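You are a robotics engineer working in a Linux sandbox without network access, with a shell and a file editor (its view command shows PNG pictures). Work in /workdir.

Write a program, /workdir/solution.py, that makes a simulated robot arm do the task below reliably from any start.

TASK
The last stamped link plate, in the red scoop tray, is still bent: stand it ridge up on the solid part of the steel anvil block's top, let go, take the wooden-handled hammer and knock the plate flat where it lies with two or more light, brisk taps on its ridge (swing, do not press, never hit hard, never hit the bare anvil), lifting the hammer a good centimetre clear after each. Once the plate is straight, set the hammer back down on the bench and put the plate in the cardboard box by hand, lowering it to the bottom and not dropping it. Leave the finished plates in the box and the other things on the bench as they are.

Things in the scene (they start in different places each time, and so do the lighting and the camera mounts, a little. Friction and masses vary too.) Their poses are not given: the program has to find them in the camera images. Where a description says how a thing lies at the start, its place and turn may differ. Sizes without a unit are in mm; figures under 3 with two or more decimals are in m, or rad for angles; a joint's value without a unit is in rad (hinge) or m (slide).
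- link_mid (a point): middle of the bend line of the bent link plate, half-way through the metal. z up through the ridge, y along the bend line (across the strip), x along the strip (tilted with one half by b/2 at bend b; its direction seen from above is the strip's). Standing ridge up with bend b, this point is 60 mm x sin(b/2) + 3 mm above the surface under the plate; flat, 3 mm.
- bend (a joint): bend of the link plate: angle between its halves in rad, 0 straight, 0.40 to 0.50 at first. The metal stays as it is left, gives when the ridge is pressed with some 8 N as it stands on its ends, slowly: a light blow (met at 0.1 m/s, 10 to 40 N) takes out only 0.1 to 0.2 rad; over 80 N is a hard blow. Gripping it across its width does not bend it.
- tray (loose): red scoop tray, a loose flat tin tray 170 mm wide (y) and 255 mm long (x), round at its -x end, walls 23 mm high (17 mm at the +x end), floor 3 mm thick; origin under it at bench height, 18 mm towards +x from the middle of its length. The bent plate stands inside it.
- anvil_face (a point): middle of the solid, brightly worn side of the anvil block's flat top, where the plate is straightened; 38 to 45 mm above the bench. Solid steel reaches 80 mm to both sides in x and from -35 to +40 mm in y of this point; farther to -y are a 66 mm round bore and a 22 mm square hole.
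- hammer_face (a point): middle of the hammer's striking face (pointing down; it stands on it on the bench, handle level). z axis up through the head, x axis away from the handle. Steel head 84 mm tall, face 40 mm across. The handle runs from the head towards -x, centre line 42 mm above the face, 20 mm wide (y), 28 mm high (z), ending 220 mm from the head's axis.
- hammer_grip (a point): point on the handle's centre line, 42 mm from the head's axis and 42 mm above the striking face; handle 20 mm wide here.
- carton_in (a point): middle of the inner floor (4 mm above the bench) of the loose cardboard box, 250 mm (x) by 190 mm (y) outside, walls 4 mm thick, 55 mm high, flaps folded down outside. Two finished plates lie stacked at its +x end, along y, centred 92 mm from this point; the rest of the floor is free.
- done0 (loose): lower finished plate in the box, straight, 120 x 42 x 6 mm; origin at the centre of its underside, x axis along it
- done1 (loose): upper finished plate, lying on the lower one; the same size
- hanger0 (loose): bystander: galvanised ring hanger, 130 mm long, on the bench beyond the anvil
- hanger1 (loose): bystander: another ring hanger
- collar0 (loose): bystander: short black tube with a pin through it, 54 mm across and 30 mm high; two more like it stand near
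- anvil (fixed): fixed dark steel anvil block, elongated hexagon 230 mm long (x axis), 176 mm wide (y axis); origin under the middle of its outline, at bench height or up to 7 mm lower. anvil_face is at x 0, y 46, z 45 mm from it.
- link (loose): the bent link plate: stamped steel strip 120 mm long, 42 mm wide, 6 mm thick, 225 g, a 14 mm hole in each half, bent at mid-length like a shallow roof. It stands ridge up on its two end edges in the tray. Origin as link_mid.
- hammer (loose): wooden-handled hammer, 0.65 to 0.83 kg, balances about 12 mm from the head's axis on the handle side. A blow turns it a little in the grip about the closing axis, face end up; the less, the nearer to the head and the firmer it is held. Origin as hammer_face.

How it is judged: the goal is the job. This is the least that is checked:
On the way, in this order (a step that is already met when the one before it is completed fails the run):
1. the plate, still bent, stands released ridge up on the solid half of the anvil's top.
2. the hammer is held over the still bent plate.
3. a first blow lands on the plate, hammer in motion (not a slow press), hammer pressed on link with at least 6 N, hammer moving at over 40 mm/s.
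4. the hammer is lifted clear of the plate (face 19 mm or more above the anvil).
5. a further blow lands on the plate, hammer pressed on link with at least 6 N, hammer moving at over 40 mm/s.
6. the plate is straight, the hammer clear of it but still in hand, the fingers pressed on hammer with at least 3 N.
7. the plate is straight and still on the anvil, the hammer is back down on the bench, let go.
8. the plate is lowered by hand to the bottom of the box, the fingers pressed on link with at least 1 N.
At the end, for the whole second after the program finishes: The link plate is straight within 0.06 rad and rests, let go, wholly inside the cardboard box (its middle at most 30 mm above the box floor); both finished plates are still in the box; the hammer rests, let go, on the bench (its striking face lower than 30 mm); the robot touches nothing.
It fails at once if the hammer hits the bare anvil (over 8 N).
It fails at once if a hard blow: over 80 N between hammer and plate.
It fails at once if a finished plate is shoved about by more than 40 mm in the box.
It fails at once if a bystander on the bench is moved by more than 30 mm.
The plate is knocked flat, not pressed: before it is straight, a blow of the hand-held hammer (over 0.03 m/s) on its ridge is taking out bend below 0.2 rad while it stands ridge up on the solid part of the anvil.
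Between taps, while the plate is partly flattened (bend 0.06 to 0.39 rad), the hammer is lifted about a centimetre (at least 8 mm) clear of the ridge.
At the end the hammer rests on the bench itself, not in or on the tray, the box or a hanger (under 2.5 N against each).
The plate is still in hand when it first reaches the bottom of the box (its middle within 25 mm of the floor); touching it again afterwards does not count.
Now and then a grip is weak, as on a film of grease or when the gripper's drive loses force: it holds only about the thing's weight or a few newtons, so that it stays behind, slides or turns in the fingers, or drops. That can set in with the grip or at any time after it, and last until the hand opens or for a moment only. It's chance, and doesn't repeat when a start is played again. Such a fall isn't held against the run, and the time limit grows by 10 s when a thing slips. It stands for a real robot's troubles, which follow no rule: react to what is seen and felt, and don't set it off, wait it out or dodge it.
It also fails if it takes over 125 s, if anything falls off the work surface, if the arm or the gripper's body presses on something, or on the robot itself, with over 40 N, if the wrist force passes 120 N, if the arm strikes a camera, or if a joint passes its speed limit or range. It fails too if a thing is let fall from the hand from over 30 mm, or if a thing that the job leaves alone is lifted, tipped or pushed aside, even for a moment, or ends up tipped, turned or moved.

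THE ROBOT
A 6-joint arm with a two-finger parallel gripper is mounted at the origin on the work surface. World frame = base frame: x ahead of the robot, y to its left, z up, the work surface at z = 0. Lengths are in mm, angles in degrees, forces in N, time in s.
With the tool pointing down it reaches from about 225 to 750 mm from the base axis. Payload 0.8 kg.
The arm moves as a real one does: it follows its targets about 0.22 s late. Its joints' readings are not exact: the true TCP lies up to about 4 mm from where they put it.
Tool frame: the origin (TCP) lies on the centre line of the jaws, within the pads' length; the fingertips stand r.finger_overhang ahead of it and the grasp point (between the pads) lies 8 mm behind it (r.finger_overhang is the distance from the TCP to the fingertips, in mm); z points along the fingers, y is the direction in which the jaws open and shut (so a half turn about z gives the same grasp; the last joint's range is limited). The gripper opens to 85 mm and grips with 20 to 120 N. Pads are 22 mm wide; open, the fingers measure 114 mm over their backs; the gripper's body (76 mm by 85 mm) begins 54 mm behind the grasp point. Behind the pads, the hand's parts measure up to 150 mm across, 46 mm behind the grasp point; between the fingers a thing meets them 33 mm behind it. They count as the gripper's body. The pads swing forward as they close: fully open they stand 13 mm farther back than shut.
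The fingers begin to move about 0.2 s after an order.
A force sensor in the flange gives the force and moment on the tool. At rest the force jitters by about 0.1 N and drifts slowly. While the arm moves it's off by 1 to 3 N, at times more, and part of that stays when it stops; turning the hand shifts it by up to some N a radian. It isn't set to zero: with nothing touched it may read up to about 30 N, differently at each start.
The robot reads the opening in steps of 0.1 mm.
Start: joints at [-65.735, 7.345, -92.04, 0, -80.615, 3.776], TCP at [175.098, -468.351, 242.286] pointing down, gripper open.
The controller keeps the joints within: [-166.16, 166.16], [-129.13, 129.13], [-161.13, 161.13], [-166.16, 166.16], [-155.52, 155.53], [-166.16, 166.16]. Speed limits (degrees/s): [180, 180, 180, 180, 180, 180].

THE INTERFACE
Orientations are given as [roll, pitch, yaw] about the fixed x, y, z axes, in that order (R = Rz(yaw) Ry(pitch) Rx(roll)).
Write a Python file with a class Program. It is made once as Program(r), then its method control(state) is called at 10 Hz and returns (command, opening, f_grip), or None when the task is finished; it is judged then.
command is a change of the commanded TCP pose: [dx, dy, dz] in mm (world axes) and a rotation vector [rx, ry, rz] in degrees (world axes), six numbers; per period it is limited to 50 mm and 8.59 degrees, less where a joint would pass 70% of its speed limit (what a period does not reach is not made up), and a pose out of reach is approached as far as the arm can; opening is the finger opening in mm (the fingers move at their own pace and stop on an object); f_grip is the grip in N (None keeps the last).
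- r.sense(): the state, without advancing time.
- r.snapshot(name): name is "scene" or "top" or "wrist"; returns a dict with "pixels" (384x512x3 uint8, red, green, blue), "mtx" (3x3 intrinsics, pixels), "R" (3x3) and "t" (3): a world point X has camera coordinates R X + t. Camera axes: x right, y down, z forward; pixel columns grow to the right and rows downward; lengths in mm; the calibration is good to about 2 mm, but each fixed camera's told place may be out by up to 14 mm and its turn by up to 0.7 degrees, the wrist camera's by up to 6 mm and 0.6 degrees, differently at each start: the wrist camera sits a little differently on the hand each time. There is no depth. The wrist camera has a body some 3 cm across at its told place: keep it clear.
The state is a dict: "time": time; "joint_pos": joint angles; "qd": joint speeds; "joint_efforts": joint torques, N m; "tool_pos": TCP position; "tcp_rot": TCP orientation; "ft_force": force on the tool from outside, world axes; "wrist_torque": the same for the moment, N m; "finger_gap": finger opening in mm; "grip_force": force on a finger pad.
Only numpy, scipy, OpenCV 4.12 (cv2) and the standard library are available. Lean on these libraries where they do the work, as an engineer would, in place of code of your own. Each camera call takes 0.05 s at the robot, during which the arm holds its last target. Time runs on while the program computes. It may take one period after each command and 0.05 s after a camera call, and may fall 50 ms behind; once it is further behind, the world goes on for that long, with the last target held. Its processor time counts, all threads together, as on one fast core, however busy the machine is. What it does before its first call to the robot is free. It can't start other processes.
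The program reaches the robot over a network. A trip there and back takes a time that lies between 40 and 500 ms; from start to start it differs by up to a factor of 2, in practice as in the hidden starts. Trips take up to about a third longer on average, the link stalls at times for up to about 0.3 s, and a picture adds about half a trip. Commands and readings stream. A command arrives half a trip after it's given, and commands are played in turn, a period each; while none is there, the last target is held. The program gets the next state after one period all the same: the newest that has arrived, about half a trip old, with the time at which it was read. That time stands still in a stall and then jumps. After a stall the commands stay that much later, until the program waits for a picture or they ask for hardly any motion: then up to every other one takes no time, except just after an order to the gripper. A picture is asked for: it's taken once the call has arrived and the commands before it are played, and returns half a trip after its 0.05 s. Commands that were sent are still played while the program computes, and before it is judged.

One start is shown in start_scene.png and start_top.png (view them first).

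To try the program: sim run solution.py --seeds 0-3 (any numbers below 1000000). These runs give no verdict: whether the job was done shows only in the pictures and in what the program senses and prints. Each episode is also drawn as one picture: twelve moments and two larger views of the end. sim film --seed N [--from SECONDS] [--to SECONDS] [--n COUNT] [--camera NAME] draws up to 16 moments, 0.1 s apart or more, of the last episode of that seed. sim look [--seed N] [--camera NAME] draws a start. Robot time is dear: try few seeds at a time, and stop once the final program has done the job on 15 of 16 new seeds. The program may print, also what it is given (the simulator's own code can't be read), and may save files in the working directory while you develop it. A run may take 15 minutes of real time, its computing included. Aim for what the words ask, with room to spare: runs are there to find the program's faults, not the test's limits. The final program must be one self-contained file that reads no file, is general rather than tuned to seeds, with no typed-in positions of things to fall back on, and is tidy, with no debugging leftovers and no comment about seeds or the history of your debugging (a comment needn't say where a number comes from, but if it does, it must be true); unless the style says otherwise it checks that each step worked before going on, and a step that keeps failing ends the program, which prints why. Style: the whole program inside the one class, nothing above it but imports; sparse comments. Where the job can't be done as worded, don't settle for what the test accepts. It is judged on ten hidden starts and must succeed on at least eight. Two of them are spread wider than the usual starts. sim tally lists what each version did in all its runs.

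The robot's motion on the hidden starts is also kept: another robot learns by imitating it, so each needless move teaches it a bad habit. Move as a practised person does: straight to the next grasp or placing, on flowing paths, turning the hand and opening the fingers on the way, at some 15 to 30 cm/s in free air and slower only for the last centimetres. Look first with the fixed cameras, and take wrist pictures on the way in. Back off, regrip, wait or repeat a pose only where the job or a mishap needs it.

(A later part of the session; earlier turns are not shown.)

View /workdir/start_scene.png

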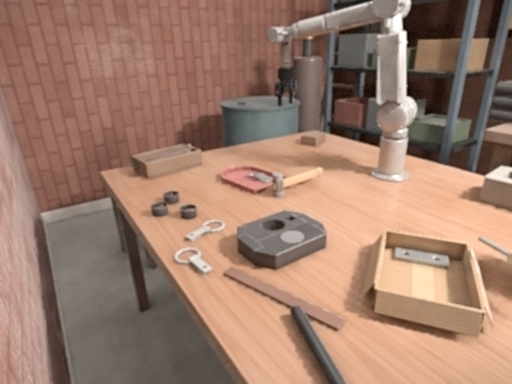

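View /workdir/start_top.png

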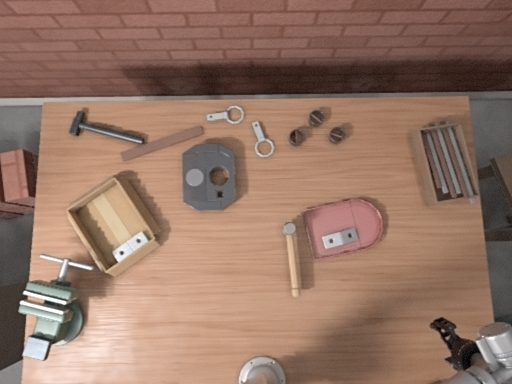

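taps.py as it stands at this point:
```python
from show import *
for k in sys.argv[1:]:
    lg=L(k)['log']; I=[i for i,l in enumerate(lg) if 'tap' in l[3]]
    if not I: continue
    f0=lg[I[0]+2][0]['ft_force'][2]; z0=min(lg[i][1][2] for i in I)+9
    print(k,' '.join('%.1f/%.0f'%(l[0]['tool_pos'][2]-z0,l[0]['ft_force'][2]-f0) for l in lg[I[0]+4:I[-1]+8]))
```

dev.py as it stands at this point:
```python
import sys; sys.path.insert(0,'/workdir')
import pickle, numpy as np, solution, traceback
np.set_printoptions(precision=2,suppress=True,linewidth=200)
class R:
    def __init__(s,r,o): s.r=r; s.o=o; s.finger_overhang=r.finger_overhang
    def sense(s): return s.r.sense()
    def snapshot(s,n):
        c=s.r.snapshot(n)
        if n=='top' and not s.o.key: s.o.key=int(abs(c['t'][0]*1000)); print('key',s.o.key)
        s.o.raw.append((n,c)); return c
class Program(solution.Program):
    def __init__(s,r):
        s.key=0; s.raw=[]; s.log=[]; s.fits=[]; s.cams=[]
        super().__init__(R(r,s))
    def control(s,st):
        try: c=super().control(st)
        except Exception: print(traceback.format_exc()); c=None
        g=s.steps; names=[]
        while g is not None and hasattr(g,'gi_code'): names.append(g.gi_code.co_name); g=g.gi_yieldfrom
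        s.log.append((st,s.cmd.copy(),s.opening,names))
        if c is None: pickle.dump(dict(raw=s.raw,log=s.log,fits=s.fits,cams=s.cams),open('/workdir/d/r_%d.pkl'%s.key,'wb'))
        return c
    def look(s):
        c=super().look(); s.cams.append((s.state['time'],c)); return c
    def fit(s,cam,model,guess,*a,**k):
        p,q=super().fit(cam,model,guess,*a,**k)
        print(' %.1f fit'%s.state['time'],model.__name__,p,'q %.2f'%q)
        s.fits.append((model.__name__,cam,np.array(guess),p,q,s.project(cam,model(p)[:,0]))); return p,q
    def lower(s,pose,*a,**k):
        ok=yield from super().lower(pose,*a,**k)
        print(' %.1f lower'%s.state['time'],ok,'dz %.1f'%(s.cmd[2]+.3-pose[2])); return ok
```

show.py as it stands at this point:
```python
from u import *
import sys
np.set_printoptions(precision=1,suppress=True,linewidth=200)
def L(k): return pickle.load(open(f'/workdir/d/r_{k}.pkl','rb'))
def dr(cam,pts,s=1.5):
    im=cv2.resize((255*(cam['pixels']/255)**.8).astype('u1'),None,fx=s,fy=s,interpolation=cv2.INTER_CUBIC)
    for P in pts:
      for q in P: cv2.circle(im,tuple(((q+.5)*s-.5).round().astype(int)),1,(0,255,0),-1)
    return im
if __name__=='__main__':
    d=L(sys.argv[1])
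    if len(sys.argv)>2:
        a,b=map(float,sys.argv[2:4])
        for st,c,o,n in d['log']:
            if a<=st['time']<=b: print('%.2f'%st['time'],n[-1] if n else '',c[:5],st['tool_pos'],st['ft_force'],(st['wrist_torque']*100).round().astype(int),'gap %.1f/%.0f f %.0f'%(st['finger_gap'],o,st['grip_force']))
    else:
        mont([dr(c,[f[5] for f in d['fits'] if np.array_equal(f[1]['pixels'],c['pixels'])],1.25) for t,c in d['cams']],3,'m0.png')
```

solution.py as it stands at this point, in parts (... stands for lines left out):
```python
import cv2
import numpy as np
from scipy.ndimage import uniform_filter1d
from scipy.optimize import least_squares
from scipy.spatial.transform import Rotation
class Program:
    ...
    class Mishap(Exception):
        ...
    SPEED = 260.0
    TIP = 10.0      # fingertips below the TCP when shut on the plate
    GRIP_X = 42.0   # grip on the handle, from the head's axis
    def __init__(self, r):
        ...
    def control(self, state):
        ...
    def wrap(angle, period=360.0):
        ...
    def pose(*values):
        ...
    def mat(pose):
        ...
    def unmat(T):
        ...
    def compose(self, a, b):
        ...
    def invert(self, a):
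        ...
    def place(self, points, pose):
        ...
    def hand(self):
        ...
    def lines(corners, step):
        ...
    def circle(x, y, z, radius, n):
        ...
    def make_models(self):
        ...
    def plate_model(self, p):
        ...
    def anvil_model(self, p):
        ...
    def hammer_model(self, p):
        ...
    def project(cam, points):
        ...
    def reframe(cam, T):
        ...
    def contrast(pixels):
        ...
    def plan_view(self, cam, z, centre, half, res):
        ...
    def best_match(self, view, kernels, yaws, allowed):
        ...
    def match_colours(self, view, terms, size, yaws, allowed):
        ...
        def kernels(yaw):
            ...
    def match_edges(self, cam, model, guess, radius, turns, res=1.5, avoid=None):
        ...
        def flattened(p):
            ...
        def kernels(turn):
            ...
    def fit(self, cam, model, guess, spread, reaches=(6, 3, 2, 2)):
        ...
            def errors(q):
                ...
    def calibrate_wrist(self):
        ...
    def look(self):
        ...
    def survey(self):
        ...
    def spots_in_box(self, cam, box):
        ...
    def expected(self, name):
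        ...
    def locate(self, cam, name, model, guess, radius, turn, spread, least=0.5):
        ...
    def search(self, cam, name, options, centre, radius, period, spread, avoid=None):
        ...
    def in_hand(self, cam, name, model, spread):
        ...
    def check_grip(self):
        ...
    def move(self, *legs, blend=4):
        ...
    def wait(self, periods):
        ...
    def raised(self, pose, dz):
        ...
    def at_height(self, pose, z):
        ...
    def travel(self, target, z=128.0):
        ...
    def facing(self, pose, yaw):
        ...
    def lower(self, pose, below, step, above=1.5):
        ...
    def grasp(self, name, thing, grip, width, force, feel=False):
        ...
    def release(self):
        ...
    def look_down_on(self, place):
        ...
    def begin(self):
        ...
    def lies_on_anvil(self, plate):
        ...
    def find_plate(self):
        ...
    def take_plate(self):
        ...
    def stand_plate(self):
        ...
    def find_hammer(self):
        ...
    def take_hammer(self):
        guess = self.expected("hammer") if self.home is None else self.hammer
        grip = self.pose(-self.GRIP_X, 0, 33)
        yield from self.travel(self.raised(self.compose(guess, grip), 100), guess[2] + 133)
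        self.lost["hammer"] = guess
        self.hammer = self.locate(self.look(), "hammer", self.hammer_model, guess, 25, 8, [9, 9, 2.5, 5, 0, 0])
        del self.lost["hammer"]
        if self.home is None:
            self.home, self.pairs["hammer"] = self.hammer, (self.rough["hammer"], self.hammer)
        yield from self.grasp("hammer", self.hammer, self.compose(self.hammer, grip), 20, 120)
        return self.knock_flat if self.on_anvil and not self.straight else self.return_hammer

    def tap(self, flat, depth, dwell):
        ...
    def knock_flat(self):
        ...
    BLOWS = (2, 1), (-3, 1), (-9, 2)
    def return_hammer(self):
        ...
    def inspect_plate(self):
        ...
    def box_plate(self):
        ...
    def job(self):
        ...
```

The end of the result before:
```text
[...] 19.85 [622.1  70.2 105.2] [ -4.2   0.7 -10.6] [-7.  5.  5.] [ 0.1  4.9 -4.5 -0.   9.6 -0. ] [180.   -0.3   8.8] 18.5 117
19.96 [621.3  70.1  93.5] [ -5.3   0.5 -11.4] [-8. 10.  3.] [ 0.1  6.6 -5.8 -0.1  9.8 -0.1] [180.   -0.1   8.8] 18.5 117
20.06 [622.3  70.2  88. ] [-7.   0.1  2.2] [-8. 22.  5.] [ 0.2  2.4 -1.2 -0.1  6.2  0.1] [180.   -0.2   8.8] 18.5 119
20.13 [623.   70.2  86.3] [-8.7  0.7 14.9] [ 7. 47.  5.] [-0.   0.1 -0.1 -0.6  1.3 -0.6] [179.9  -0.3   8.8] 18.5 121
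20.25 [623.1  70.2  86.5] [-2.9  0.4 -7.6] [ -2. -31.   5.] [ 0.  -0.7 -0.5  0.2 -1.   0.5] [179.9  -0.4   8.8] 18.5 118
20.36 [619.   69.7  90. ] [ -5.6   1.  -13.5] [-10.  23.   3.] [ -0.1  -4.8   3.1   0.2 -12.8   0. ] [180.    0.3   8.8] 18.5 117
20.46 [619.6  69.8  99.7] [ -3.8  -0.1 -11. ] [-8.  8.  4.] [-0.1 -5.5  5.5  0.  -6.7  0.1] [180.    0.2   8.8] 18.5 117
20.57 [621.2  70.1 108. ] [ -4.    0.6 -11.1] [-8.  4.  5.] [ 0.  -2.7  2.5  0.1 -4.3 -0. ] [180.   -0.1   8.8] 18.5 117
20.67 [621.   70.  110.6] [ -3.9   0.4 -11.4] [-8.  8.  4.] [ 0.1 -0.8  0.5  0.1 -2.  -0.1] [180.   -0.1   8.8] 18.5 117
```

```bash
cd /workdir; python3 - <<'E'
s=open('dev.py').read()
s=s.replace("        if c is None: pickle","        if s.key:\n            with open('/workdir/d/l_%d.pkl'%s.key,'ab' if len(s.log)>1 else 'wb') as f: pickle.dump(s.log[-1],f)\n        if c is None: pickle")
open('dev.py','w').write(s)
s=open('show.py').read()
s=s.replace("def dr(","""def LL(k):
    f=open(f'/workdir/d/l_{k}.pkl','rb');o=[]
    while 1:
        try:o.append(pickle.load(f))
        except EOFError: return o
def dr(""").replace("    d=L(sys.argv[1])\n    if","    if").replace("in d['log']:","in LL(sys.argv[1]):").replace("    else:\n        mont","    else:\n        d=L(sys.argv[1]);mont")
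open('show.py','w').write(s)
E
sed -i "s/L(k)\['log'\]/LL(k)/" taps.py; sim run dev.py --seeds 6; python3 taps.py 25575; python3 -c "
from show import *
for k in (25575,):
    lg=LL(k); I=[i for i,l in enumerate(lg) if 'tap' in l[3]]
    for st,c,o,n in lg[I[0]+4:I[-1]+8]: print('%.2f'%st['time'],st['tool_pos'],st['ft_force'],(st['wrist_torque']*100).round(),st['qd'],st['joint_efforts'],st['finger_gap'].__round__(1),round(st['grip_force']))
"
```

```text
seed 6: ran (41.15 s, 1.52 s of it while the program computed)
  peaks (forces smoothed over 0.04 s; joint_speed as a share of its limit): {'wrist_N': 21.82, 'joint_speed': 0.38}
  printed:
    key 25575
     0.0 fit <lambda> [-2.32 -2.4   6.8   0.24  0.    0.  ] q 0.92
     6.5 fit plate_model [457.8  456.87  24.41   9.18   0.     0.     0.5 ] q 0.90
     11.0 fit plate_model [-0.26 -0.09  0.94  0.03 -0.43 -0.02  0.46] q 0.74
     11.0 fit anvil_model [626.3  258.79  43.34   5.85   0.     0.  ] q 0.62
     14.4 lower True dz -0.2
     16.6 fit hammer_model [703.3  -17.84   1.13  16.89   0.     0.  ] q 0.91
     21.1 fit <lambda> [ 49.24   1.06 -31.33  -0.03   0.04   0.04] q 0.25
     21.1 fit <lambda> [ 42.01   0.04 -40.11  -0.03   1.58   0.04] q 0.60
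     21.1 fit <lambda> [626.73 259.32  60.4    5.7    0.     0.     0.46] q 0.86
     28.1 lower True dz -0.2
     30.2 fit plate_model [629.38 258.24  50.07   6.02   0.     0.     0.01] q 0.77
     37.8 lower True dz 0.3
     39.0 fit plate_model [ 514.65 -271.43   10.76   23.76    0.      0.     -0.01] q 0.89
seed 6 drawn, picture: /workdir/pics/film_33_6.png
1 run
25575 31.0/-0 30.1/0 27.5/1 18.3/-0 10.8/11 8.9/8 9.6/-1 12.9/-2 26.3/1 27.2/2 21.8/1 11.8/-1 5.7/11 5.2/6 7.3/-1 19.6/1 21.9/0 16.8/1 3.8/18 -0.1/23 -2.1/14 -1.4/9 1.9/-1 9.4/-0 19.8/1
22.33 [586.5 246.  119.3] [-8.   6.8 -6.3] [ 11.  44. -35.] [ 0.3  0.1  0.  -0.   0.   0.2] [  1.1 -27.5  16.7  -1.1  -0.1   0.1] 18.3 118
22.45 [586.8 246.4 118.4] [-7.7  6.6 -6.2] [ 10.  42. -34.] [ 0.7 -3.4 -8.  -1.  11.8  0.9] [  1.5 -34.6  11.5  -1.1   1.    0.1] 18.3 118
22.52 [586.7 246.7 115.8] [-7.8  7.3 -5.5] [ 12.  43. -34.] [  0.7  -2.9 -10.5  -0.9  13.2   0.8] [  1.  -28.2  13.7  -1.1   0.5   0.1] 18.3 118
22.66 [585.8 246.8 106.6] [-8.2  7.5 -6.8] [ 12.  49. -33.] [ 0.5  2.4 -7.7 -0.3 13.1  0.4] [  1.  -23.8  14.6  -1.1   0.6   0.1] 18.3 118
22.75 [585.6 246.8  99.1] [-11.2   5.8   4.3] [ 12.  56. -34.] [ 0.1  2.  -3.2 -1.1  7.6 -2.3] [  1.  -27.5  14.8  -1.1   0.5   0.1] 18.3 119
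22.86 [587.  247.2  97.2] [-8.4  6.6  1.9] [ 16.  34. -34.] [ 0.1  0.1 -0.4 -0.   0.8  0.3] [  1.1 -25.5  11.5  -0.7  -0.    0.1] 18.3 119
22.95 [585.9 246.8  97.9] [-7.1  7.4 -7.6] [ 14.  43. -33.] [ 0.  -2.1 -0.2  0.2 -8.9  0.3] [  1.  -35.2  17.5  -0.6  -1.    0.1] 18.3 118
23.02 [583.6 245.7 101.1] [-8.1  6.6 -7.8] [  3.  62. -33.] [ -0.   -4.7   3.6   0.1 -12.   -0.1] [  1.  -35.9  19.7  -0.6   0.4   0.1] 18.3 118
23.16 [585.4 246.6 114.5] [-7.6  6.4 -5. ] [ 13.  43. -33.] [ 0.  -3.3  3.6 -0.1 -2.3  0.2] [  1.  -25.   13.6  -0.5   0.4   0. ] 18.3 118
23.25 [586.3 247.  115.5] [-7.6  6.4 -4.6] [ 10.  47. -34.] [-0.   1.6 -1.7 -0.   4.6 -0. ] [  1.1 -21.9  12.2  -0.5   1.1   0. ] 18.3 118
23.33 [586.6 247.2 110.1] [-7.4  6.9 -5.1] [  9.  46. -34.] [ 0.   5.3 -5.1  0.1  9.8 -0. ] [  1.1 -23.2  12.8  -0.5   0.7   0. ] 18.3 118
23.43 [585.9 246.9 100. ] [-7.7  6.8 -7. ] [  8.  49. -33.] [-0.2  6.5 -5.7 -0.   9.9  0.1] [  1.1 -27.9  14.7  -0.5   0.5   0. ] 18.3 118
23.53 [586.7 247.3  93.9] [-9.2  6.1  4.2] [ 16.  33. -34.] [ 0.   1.4 -0.6  0.   4.3  0.4] [  1.  -22.8  10.   -0.5   0.2   0. ] 18.3 120
23.61 [586.9 247.4  93.5] [-5.8  7.2 -0.3] [ 31. -10. -33.] [-0.1 -0.4 -0.2  0.3 -0.9  0.6] [  1.  -29.9  13.   -0.5  -1.    0. ] 18.3 119
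23.70 [584.1 246.1  95.5] [-8.   6.5 -7.5] [  5.  56. -32.] [  0.   -3.6   1.8   0.4 -13.1   0.1] [  1.  -36.6  19.4  -0.6   0.1   0. ] 18.3 118
23.84 [584.6 246.4 107.8] [-7.6  7.4 -5.4] [ 12.  43. -32.] [-0.  -4.2  4.6  0.1 -3.3  0. ] [  1.  -26.4  14.4  -0.7   0.4  -0. ] 18.3 118
23.94 [586.  247.1 110.2] [-7.5  6.4 -6. ] [ 10.  49. -33.] [ 0.   1.3 -1.3 -0.1  4.4  0. ] [  1.1 -22.   12.3  -0.7   1.1  -0. ] 18.3 118
24.02 [586.5 247.4 105.1] [-6.3  7.1 -5.4] [ 10.  44. -31.] [ 0.1  5.2 -4.8 -0.   9.9  0. ] [  1.  -22.9  12.5  -0.8   0.7  -0. ] 18.3 118
24.15 [585.8 247.   92. ] [-10.3   5.6  11.7] [ 23.  22. -33.] [ 0.   4.2 -2.  -0.3  7.2 -1.1] [  0.9 -24.6  12.4  -0.8   0.8   0. ] 18.3 121
24.25 [588.1 247.9  88.2] [-15.7   3.7  16.8] [ 58. -33. -32.] [-0.2  1.4 -1.8  5.4 11.1 -0.7] [  1.  -19.2   7.4  -0.5  -0.5   0. ] 18.3 147
24.35 [588.3 248.   86.2] [ 7.6 13.   7.3] [-24. 230. -30.] [  0.2   1.4   4.5   7.3 -57.5  -4.8] [  1.  -21.8   8.3  -0.4  -0.7   0. ] 18.3 148
24.43 [587.2 247.4  86.9] [ 2.7 11.8  2.8] [-13. 226. -30.] [  0.2  -0.9   3.6   7.7 -54.3  -0.8] [  1.  -30.   13.9  -0.4  -1.2   0. ] 18.3 145
24.52 [583.4 245.7  90.2] [-7.   7.6 -6.8] [-25. 178. -35.] [ 0.1 -4.8  0.9 -3.3  0.3 -0.6] [  1.  -35.8  19.5  -0.7   0.5  -0. ] 18.3 130
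24.61 [583.5 245.8  97.7] [-7.5  7.4 -6.3] [  9.  51. -33.] [ 0.  -5.5  5.7 -0.1 -7.7  0. ] [  1.  -31.9  17.2  -0.6   0.2  -0. ] 18.3 121
24.73 [585.5 246.7 108. ] [-8.1  7.  -5.7] [ 13.  45. -35.] [ 0.  -2.9  2.7  0.  -4.1  0. ] [  1.  -28.5  15.1  -0.6   0.   -0.1] 18.3 121
```

```bash
cd /workdir; python3 show.py 25575; python3 show.py 25575 18.3 22 | cut -c1-130
```

View /workdir/m0.png

```text
18.39 grasp [663.1 -30.   34.1  16.9   0. ] [664.4 -29.7  77.6] [-7.2  6.4  1.5] [ 15  24 -34] gap 38.1/0 f 0
18.46 grasp [663.1 -30.   34.1  16.9   0. ] [663.8 -29.9  67.9] [-7.5  7.   0.9] [ 15  24 -34] gap 38.1/0 f 0
18.54 grasp [663.1 -30.   34.1  16.9   0. ] [663.4 -30.   57.4] [-7.7  6.9  0.9] [ 14  24 -33] gap 38.1/0 f 0
18.73 grasp [663.1 -30.   34.1  16.9   0. ] [663.1 -30.   41.6] [-7.4  6.8  1.3] [ 15  23 -33] gap 38.1/0 f 0
18.80 grasp [663.1 -30.   34.1  16.9   0. ] [663.1 -30.1  38.4] [-7.7  6.9  1.6] [ 14  24 -34] gap 38.1/0 f 0
18.90 grasp [663.1 -30.   34.1  16.9   0. ] [663.2 -30.   36.2] [-7.6  6.5  1.1] [ 17  23 -34] gap 38.1/0 f 0
19.02 grasp [663.1 -30.   34.1  16.9   0. ] [663.3 -30.1  35.2] [-7.6  6.6  1.2] [ 15  23 -35] gap 33.3/0 f 0
19.11 grasp [663.1 -30.   34.1  16.9   0. ] [663.3 -30.2  34.9] [-6.3 -1.6  6.7] [-26  37 -31] gap 19.7/0 f 9
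19.21 move [663.1 -30.   38.9  16.9   0. ] [663.4 -30.2  35.1] [-9.4  7.5  8.8] [ 33  47 -30] gap 18.6/0 f 117
19.31 move [663.1 -30.   48.5  16.9   0. ] [663.4 -30.2  35.1] [-9.2  7.4  8.7] [ 29  47 -30] gap 18.6/0 f 117
19.42 move [663.1 -30.   62.8  16.9   0. ] [663.4 -30.2  35.1] [-9.1  7.4  9. ] [ 30  48 -30] gap 18.6/0 f 117
19.52 move [663.1 -30.   81.9  16.9   0. ] [663.4 -30.2  35.1] [-9.3  7.6  8.8] [ 30  48 -30] gap 18.6/0 f 117
19.62 move [662.2 -26.8  98.4  16.9  -0. ] [663.4 -30.2  35.1] [-9.2  7.5  8.9] [ 29  47 -30] gap 18.6/0 f 117
19.70 move [659.6 -17.5 110.2  16.9  -0. ] [663.4 -30.2  35.1] [-8.7  7.5  7.2] [ 29  38 -30] gap 18.6/0 f 117
19.81 move [655.4  -2.3 117.1  16.9  -0. ] [662.7 -30.2  35.4] [-6.5  6.7 -6.5] [  9  34 -34] gap 18.6/0 f 117
19.88 move [649.5  18.9 119.3  16.9  -0. ] [660.7 -30.2  37.1] [-7.1  6.8 -7.9] [  9  47 -34] gap 18.6/0 f 117
20.01 move [642.9  42.9 119.3  16.9  -0. ] [661.  -30.1  49.5] [-7.6  6.9 -6.9] [ 13  47 -33] gap 18.3/0 f 117
20.08 move [636.2  66.8 119.3  16.9  -0. ] [661.9 -30.1  58.7] [-7.4  7.  -6.8] [ 12  40 -35] gap 18.3/0 f 117
20.15 move [629.6  90.8 119.3  16.9  -0. ] [662.3 -30.1  68.4] [-7.3  7.5 -6.4] [ 12  42 -34] gap 18.3/0 f 117
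20.15 move [622.9 114.7 119.3  16.9  -0. ] [662.3 -30.1  68.4] [-7.3  7.5 -6.4] [ 12  42 -34] gap 18.3/0 f 117
20.34 move [616.3 138.7 119.3  16.9  -0. ] [661.6 -24.1  97.2] [-7.6  5.9 -6.7] [  2  38 -35] gap 18.3/0 f 117
20.52 move [609.6 162.6 119.3  16.9  -0. ] [656.7  -2.1 113.6] [-7.7  7.4 -5.7] [ 15  41 -33] gap 18.3/0 f 118
20.62 move [603.  186.5 119.3  16.9  -0. ] [652.1  12.7 117. ] [-7.6  5.9 -6.1] [  3  40 -33] gap 18.3/0 f 118
20.71 move [596.3 210.5 119.3  16.9  -0. ] [647.8  25.5 117.9] [-7.7  5.5 -5.6] [ -1  43 -34] gap 18.3/0 f 118
20.79 move [591.4 228.5 119.3  16.9  -0. ] [643.3  41.6 118.3] [-7.3  5.9 -6.8] [  5  41 -34] gap 18.3/0 f 118
20.92 move [588.  240.4 119.3  16.9  -0. ] [635.7  69.3 118.7] [-7.4  6.5 -5.8] [  9  41 -32] gap 18.3/0 f 118
21.02 move [586.4 246.4 119.3  16.9  -0. ] [629.3  92.7 118.9] [-8.1  6.  -6.4] [ 10  42 -34] gap 18.3/0 f 118
21.12 tap [585.5 246.8 114.3  16.9  -1.6] [622.7 116.4 119. ] [-7.   5.6 -6.2] [  9  42 -32] gap 18.3/0 f 118
```

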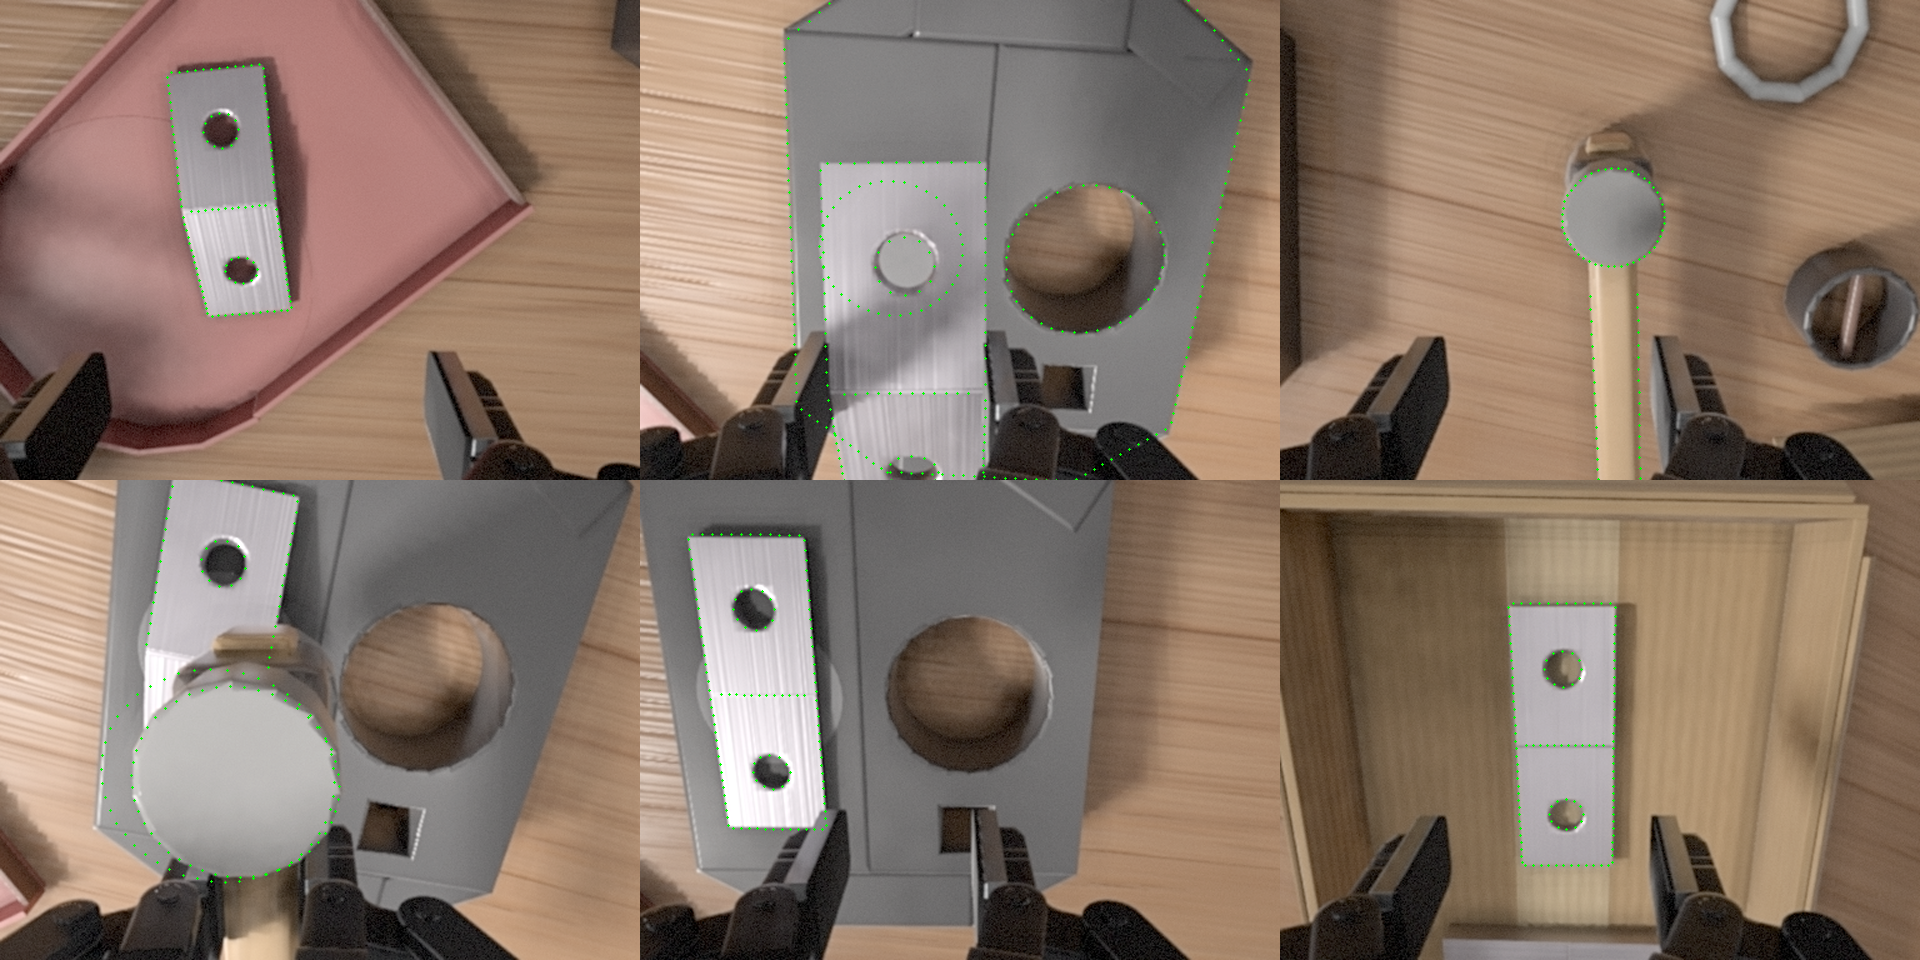

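```bash
cd /workdir; cat > ex2.py <<'E'
import sys; sys.path.insert(0,'/workdir')
import dev, numpy as np
class Program(dev.Program):
    def fit(s,*a,**k): return dev.solution.Program.fit(s,*a,**k)
    def tap(s,flat,depth,dwell):
        s.flat0=flat
        yield from super().tap(flat,depth,dwell)
    def return_hammer(s):
        for F in (120,95,70,50):
            s.force=F
            yield from s.wait(6)
            out=[]
            for k in range(5):
                cam=s.look(); cam=s.reframe(cam,s.mat(cam['hand']))
                s.held,q=s.fit(cam,lambda p:s.place(s.head_edges,p),s.held,[5,3,5,0,0,0],(10,6,3,2))
                flat=s.at_height(s.flat0,s.anvil[2]+6-s.held[2])
                n=len(s.log); f0=s.state['ft_force'][2]
                yield from s.tap(flat,-9,2); yield from s.wait(6)
                S=[l[0] for l in s.log[n:]]
                out.append('z%.1f F%.0f g%.0f q%.0f'%(s.held[2],max(x['ft_force'][2] for x in S)-f0,max(x['grip_force'] for x in S),max(abs(x['qd'][3:]).max() for x in S)))
            print(F,' | '.join(out))
        return None
E
sim run ex2.py --seeds 6-7
```

```text
seed 6: stopped at 32.39 s: joint 6 passed its speed limit (32.39 s, 1.43 s of it while the program computed)
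  peaks (forces smoothed over 0.04 s; joint_speed as a share of its limit): {'wrist_N': 26.35, 'joint_speed': 1.33}
  printed:
    key 25575
     14.3 lower True dz 0.0
seed 7: stopped at 23.56 s: joint 6 passed its speed limit (23.56 s, 1.38 s of it while the program computed)
  peaks (forces smoothed over 0.04 s; joint_speed as a share of its limit): {'wrist_N': 22.95, 'joint_speed': 1.4}
  printed:
    key 3206
     11.8 lower True dz -0.6
seed 6 drawn, picture: /workdir/pics/film_35_6.png
seed 7 drawn, picture: /workdir/pics/film_35_7.png
2 run
```

```bash
cd /workdir; sed -i 's/self.compose(self.hammer, grip), 20, 120)/self.compose(self.hammer, grip), 20, 70)/' solution.py; sed -i 's/(120,95,70,50)/(70,55,85,100)/' ex2.py; sim run ex2.py --seeds 6-7;python3 taps.py 25575 3206 | cut -c1-250
```

```text
seed 6: ran (68.6 s, 1.45 s of it while the program computed)
  peaks (forces smoothed over 0.04 s; joint_speed as a share of its limit): {'wrist_N': 17.81, 'joint_speed': 0.37}
  printed:
    key 25575
     14.3 lower True dz 0.0
    70 z-34.3 F18 g71 q10 | z-34.4 F18 g72 q16 | z-34.3 F17 g71 q9 | z-34.2 F18 g72 q11 | z-34.3 F25 g74 q11
    55 z-34.2 F21 g73 q12 | z-34.3 F18 g72 q12 | z-34.3 F17 g71 q11 | z-34.4 F17 g72 q17 | z-34.3 F30 g73 q18
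    85 z-34.4 F21 g95 q31 | z-34.4 F17 g99 q27 | z-34.4 F12 g100 q48 | z-34.4 F14 g101 q48 | z-34.4 F20 g101 q23
    100 z-34.3 F11 g117 q59 | z-34.4 F17 g121 q57 | z-34.4 F12 g121 q54 | z-34.4 F16 g121 q41 | z-34.4 F25 g121 q38
seed 7: ran (62.53 s, 1.47 s of it while the program computed)
  peaks (forces smoothed over 0.04 s; joint_speed as a share of its limit): {'wrist_N': 19.34, 'joint_speed': 0.34}
  printed:
    key 3206
     12.0 lower True dz -0.8
    70 z-34.4 F31 g74 q13 | z-34.3 F22 g72 q13 | z-34.3 F20 g72 q14 | z-34.3 F22 g72 q13 | z-34.4 F20 g72 q13
    55 z-34.3 F20 g72 q11 | z-34.3 F19 g72 q11 | z-34.3 F33 g74 q13 | z-34.4 F33 g74 q12 | z-34.4 F23 g73 q13
    85 z-34.4 F12 g95 q26 | z-34.3 F17 g100 q45 | z-34.3 F23 g102 q11 | z-34.3 F12 g101 q39 | z-34.3 F33 g102 q49
    100 z-34.4 F20 g119 q53 | z-34.4 F21 g121 q58 | z-34.4 F29 g123 q57 | z-34.4 F32 g124 q57 | z-34.3 F30 g125 q32
seed 6 drawn, picture: /workdir/pics/film_37_6.png
seed 7 drawn, picture: /workdir/pics/film_37_7.png
2 run
25575 35.8/-0 35.0/0 29.9/1 19.1/-0 11.4/9 9.6/6 10.6/-2 21.6/-1 29.4/1 28.5/1 20.6/0 12.9/-0 5.5/9 5.7/-0 9.4/-2 18.2/-0 22.1/-0 17.7/1 8.8/0 0.0/13 -1.2/22 -1.0/2 4.3/-2 14.5/-0 21.2/1 23.1/-1 23.7/-1 24.1/-1 25.1/-0 25.1/-0 25.1/-0 25.1/-0 25.1/-0
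3206 35.5/0 31.0/1 21.9/1 11.0/14 9.5/7 10.2/-1 20.2/0 27.7/2 26.3/1 16.6/1 7.2/16 5.2/9 5.9/-2 9.7/-1 22.0/2 21.6/2 11.6/1 2.4/15 0.1/13 -1.5/15 -0.5/-0 6.3/-1 13.1/1 21.8/0 22.9/0 24.0/0 24.4/-0 24.7/-0 25.1/-0 25.1/0 25.1/-0 24.3/1 18.2/1 7.6/1 -1
```

```bash
cd /workdir; cat > t8.py <<'E'
from show import *
import solution
np.set_printoptions(precision=3)
p=solution.Program(None)
out=p.lines([(4,21,3),(60,21,3),(60,-21,3),(4,-21,3)],2)
def outline(q):
    h=p.place(out,p.pose(0,0,0,0,np.degrees(q[6])/2)); return p.place(np.concatenate([h,h*[-1,1,1]]),q)
ims=[]
for k in (9405,27724,20770,12718,15082,8343):
  d=L(k)
  for n,cam,g,r,q,_ in d['fits']:
    if n=='plate_model' and r[6]<.2:
        res=[p.fit(cam,outline,np.r_[r[:6],b],[9,9,3,5,0,0,.2],(3,2,2)) for b in (0,.1)]
        print(k,r[[2,6]],[(f[[2,6]],round(q,2)) for f,q in res])
        if k in(8343,15082,27724) and r[2]>30: ims.append(dr(cam,[p.project(cam,outline(res[0][0])[:,0])],3)[100:1000,:700])
  for n,cam,g,r,q,_ in d['fits']:
    if n=='hammer_model' or (n=='<lambda>' and 35<r[0]<50):
        m=lambda x:p.place(p.lines([(x[0],-6,56),(x[0],6,56)],1),r)
        print('   nose',n,[p.fit(cam,m,[x],[5],(4,3,2))[0].round(1) for x in (23,25,27,29)])
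mont(ims,3,'m0.png')
E
python3 t8.py
```

View /workdir/m0.png

```text
9405 [53.853  0.062] [(array([53.218,  0.077]), np.float64(1.0)), (array([53.201,  0.076]), np.float64(1.0))]
   nose hammer_model [array([24.]), array([24.]), array([26.2]), array([27.8])]
   nose <lambda> [array([22.5]), array([25.5]), array([27.]), array([29.5])]
27724 [53.137  0.087] [(array([54.207,  0.062]), np.float64(0.86)), (array([51.766,  0.127]), np.float64(0.82))]
   nose hammer_model [array([22.4]), array([23.7]), array([27.1]), array([29.2])]
   nose <lambda> [array([22.1]), array([24.6]), array([26.2]), array([28.3])]
20770 [51.089  0.096] [(array([51.864,  0.087]), np.float64(0.86)), (array([51.846,  0.088]), np.float64(0.86))]
   nose hammer_model [array([21.9]), array([24.3]), array([27.5]), array([29.2])]
   nose <lambda> [array([22.1]), array([25.4]), array([26.8]), array([29.2])]
12718 [49.948  0.093] [(array([50.531,  0.079]), np.float64(0.86)), (array([50.583,  0.079]), np.float64(0.86))]
   nose hammer_model [array([23.]), array([24.2]), array([24.3]), array([28.4])]
   nose <lambda> [array([21.8]), array([25.]), array([27.1]), array([29.3])]
15082 [48.976  0.003] [(array([48.836,  0.001]), np.float64(0.86)), (array([48.82 ,  0.001]), np.float64(0.85))]
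15082 [10.042 -0.026] [(array([12.018,  0.064]), np.float64(1.0)), (array([12.1  ,  0.068]), np.float64(1.0))]
   nose hammer_model [array([21.1]), array([24.2]), array([27.]), array([29.])]
   nose <lambda> [array([22.4]), array([25.8]), array([25.8]), array([28.3])]
8343 [52.201  0.062] [(array([52.835,  0.001]), np.float64(0.86)), (array([51.859,  0.051]), np.float64(0.9))]
8343 [ 9.418 -0.013] [(array([10.878,  0.053]), np.float64(1.0)), (array([11.1  ,  0.061]), np.float64(1.0))]
   nose hammer_model [array([24.7]), array([24.7]), array([26.8]), array([26.8])]
   nose <lambda> [array([22.4]), array([25.7]), array([27.5]), array([29.])]
```

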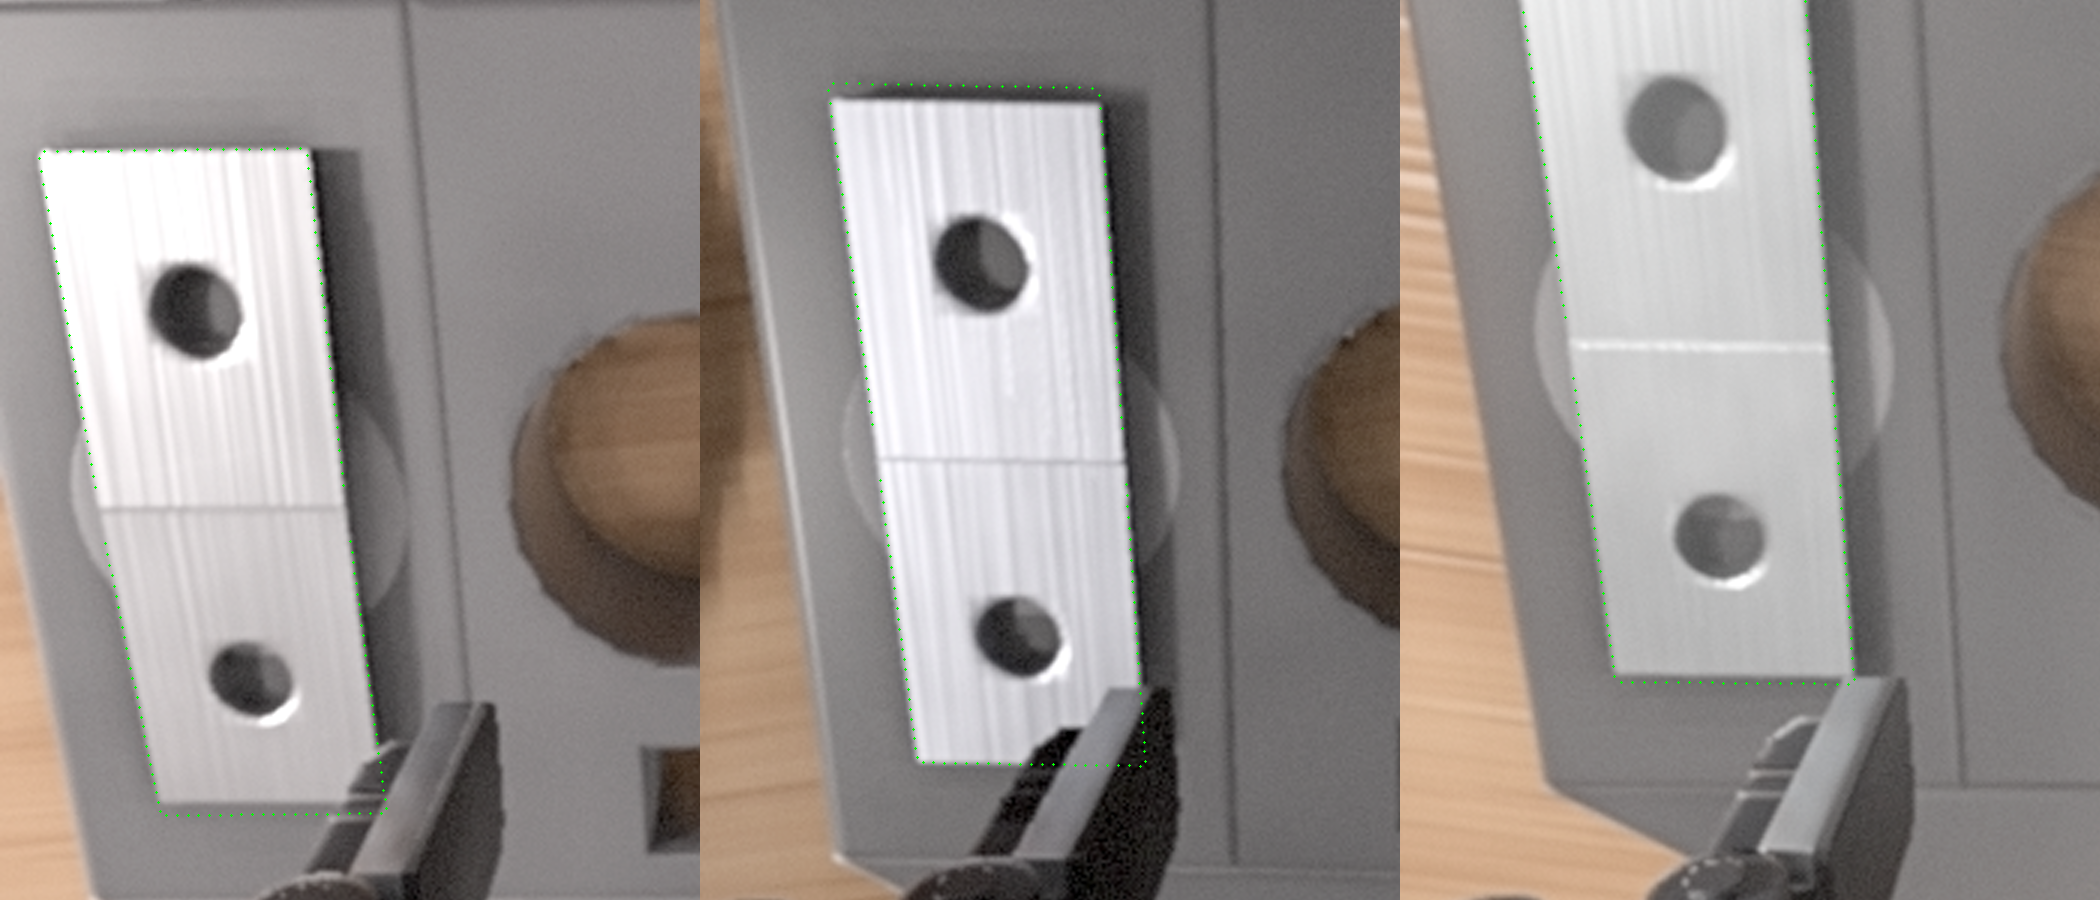

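```bash
cd /workdir; cat > t8.py <<'E'
from show import *
import solution
np.set_printoptions(precision=3)
p=solution.Program(None)
side=np.concatenate([p.lines([(3,y,3),(57,y,3)],1.5) for y in(-1,1)])
def sides(q):
    h=p.place(side*[1,q[7],1],p.pose(0,0,60*np.sin(q[6]/2),0,np.degrees(q[6])/2)); return p.place(np.concatenate([h,h*[-1,1,1]]),q)
def full(q):
    W,Ln,hr=q[7:]
    half=np.concatenate([p.lines([(0,1,3),(1,1,3)],1/16)*[Ln,W,1],p.lines([(0,-1,3),(1,-1,3)],1/16)*[Ln,W,1],p.lines([(1,-1,3),(1,1,3)],1/6)*[Ln,W,1],p.circle(33.3,0,3,hr,12)])
    half=p.place(half,p.pose(0,0,60*np.sin(q[6]/2),0,np.degrees(q[6])/2))
    return p.place(np.concatenate([half,half*[-1,1,1]]),q)
for k in (9405,27724,20770,12718,15082,8343):
  d=L(k); az=[f[3][2] for f in d['fits'] if f[0]=='anvil_model'][0]
  for n,cam,g,r,q,_ in d['fits']:
    if n=='plate_model' and r[6]<.2 and r[2]>30:
        f,q=p.fit(cam,full,np.r_[r[:2],az+3,r[3:7],21,60,7.6],[9,9,0,5,0,0,.1,1,1,1],(8,6,3,2,2)); print(k,az,f,q)
        for b in(0,.1):
          g,q=p.fit(cam,sides,np.r_[f[:6],b,21.4],[0,3,0,2,0,0,.2,.5],(4,3,2,2)); print('      ',g[6:],q)
E
python3 t8.py
```

```text
9405 46.7721920974503 [639.293 200.839  49.772  10.623   0.      0.      0.069  21.264  60.267   7.814] 0.9042553191489362
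       [ 0.066 21.276] 1.0
       [ 0.066 21.276] 1.0
27724 46.60626831805607 [477.996 219.903  49.606  -3.761   0.      0.      0.065  21.256  59.413   7.446] 0.9553571428571429
       [ 0.058 21.273] 0.9583333333333334
       [ 0.058 21.273] 0.9583333333333334
20770 42.4299111468206 [682.761 132.494  45.43    8.86    0.      0.      0.094  21.371  59.928   7.626] 0.9238095238095239
       [ 0.09 21.38] 1.0
       [ 0.09  21.379] 1.0
12718 41.55292479556474 [601.485 130.88   44.553   0.02    0.      0.      0.08   21.356  59.771   7.647] 0.9528301886792453
       [ 0.079 21.364] 1.0
       [ 0.079 21.362] 1.0
15082 42.21387730091163 [464.091 259.529  45.214 -10.029   0.      0.      0.003  21.358  59.81    7.668] 0.8928571428571429
       [-0.001 21.362] 0.9583333333333334
       [-0.    21.362] 0.9583333333333334
8343 47.43301896720007 [663.542  76.596  50.433   8.358   0.      0.      0.005  21.284  59.906   7.704] 0.9285714285714286
       [-0.005 21.301] 1.0
       [-0.005 21.302] 1.0
```

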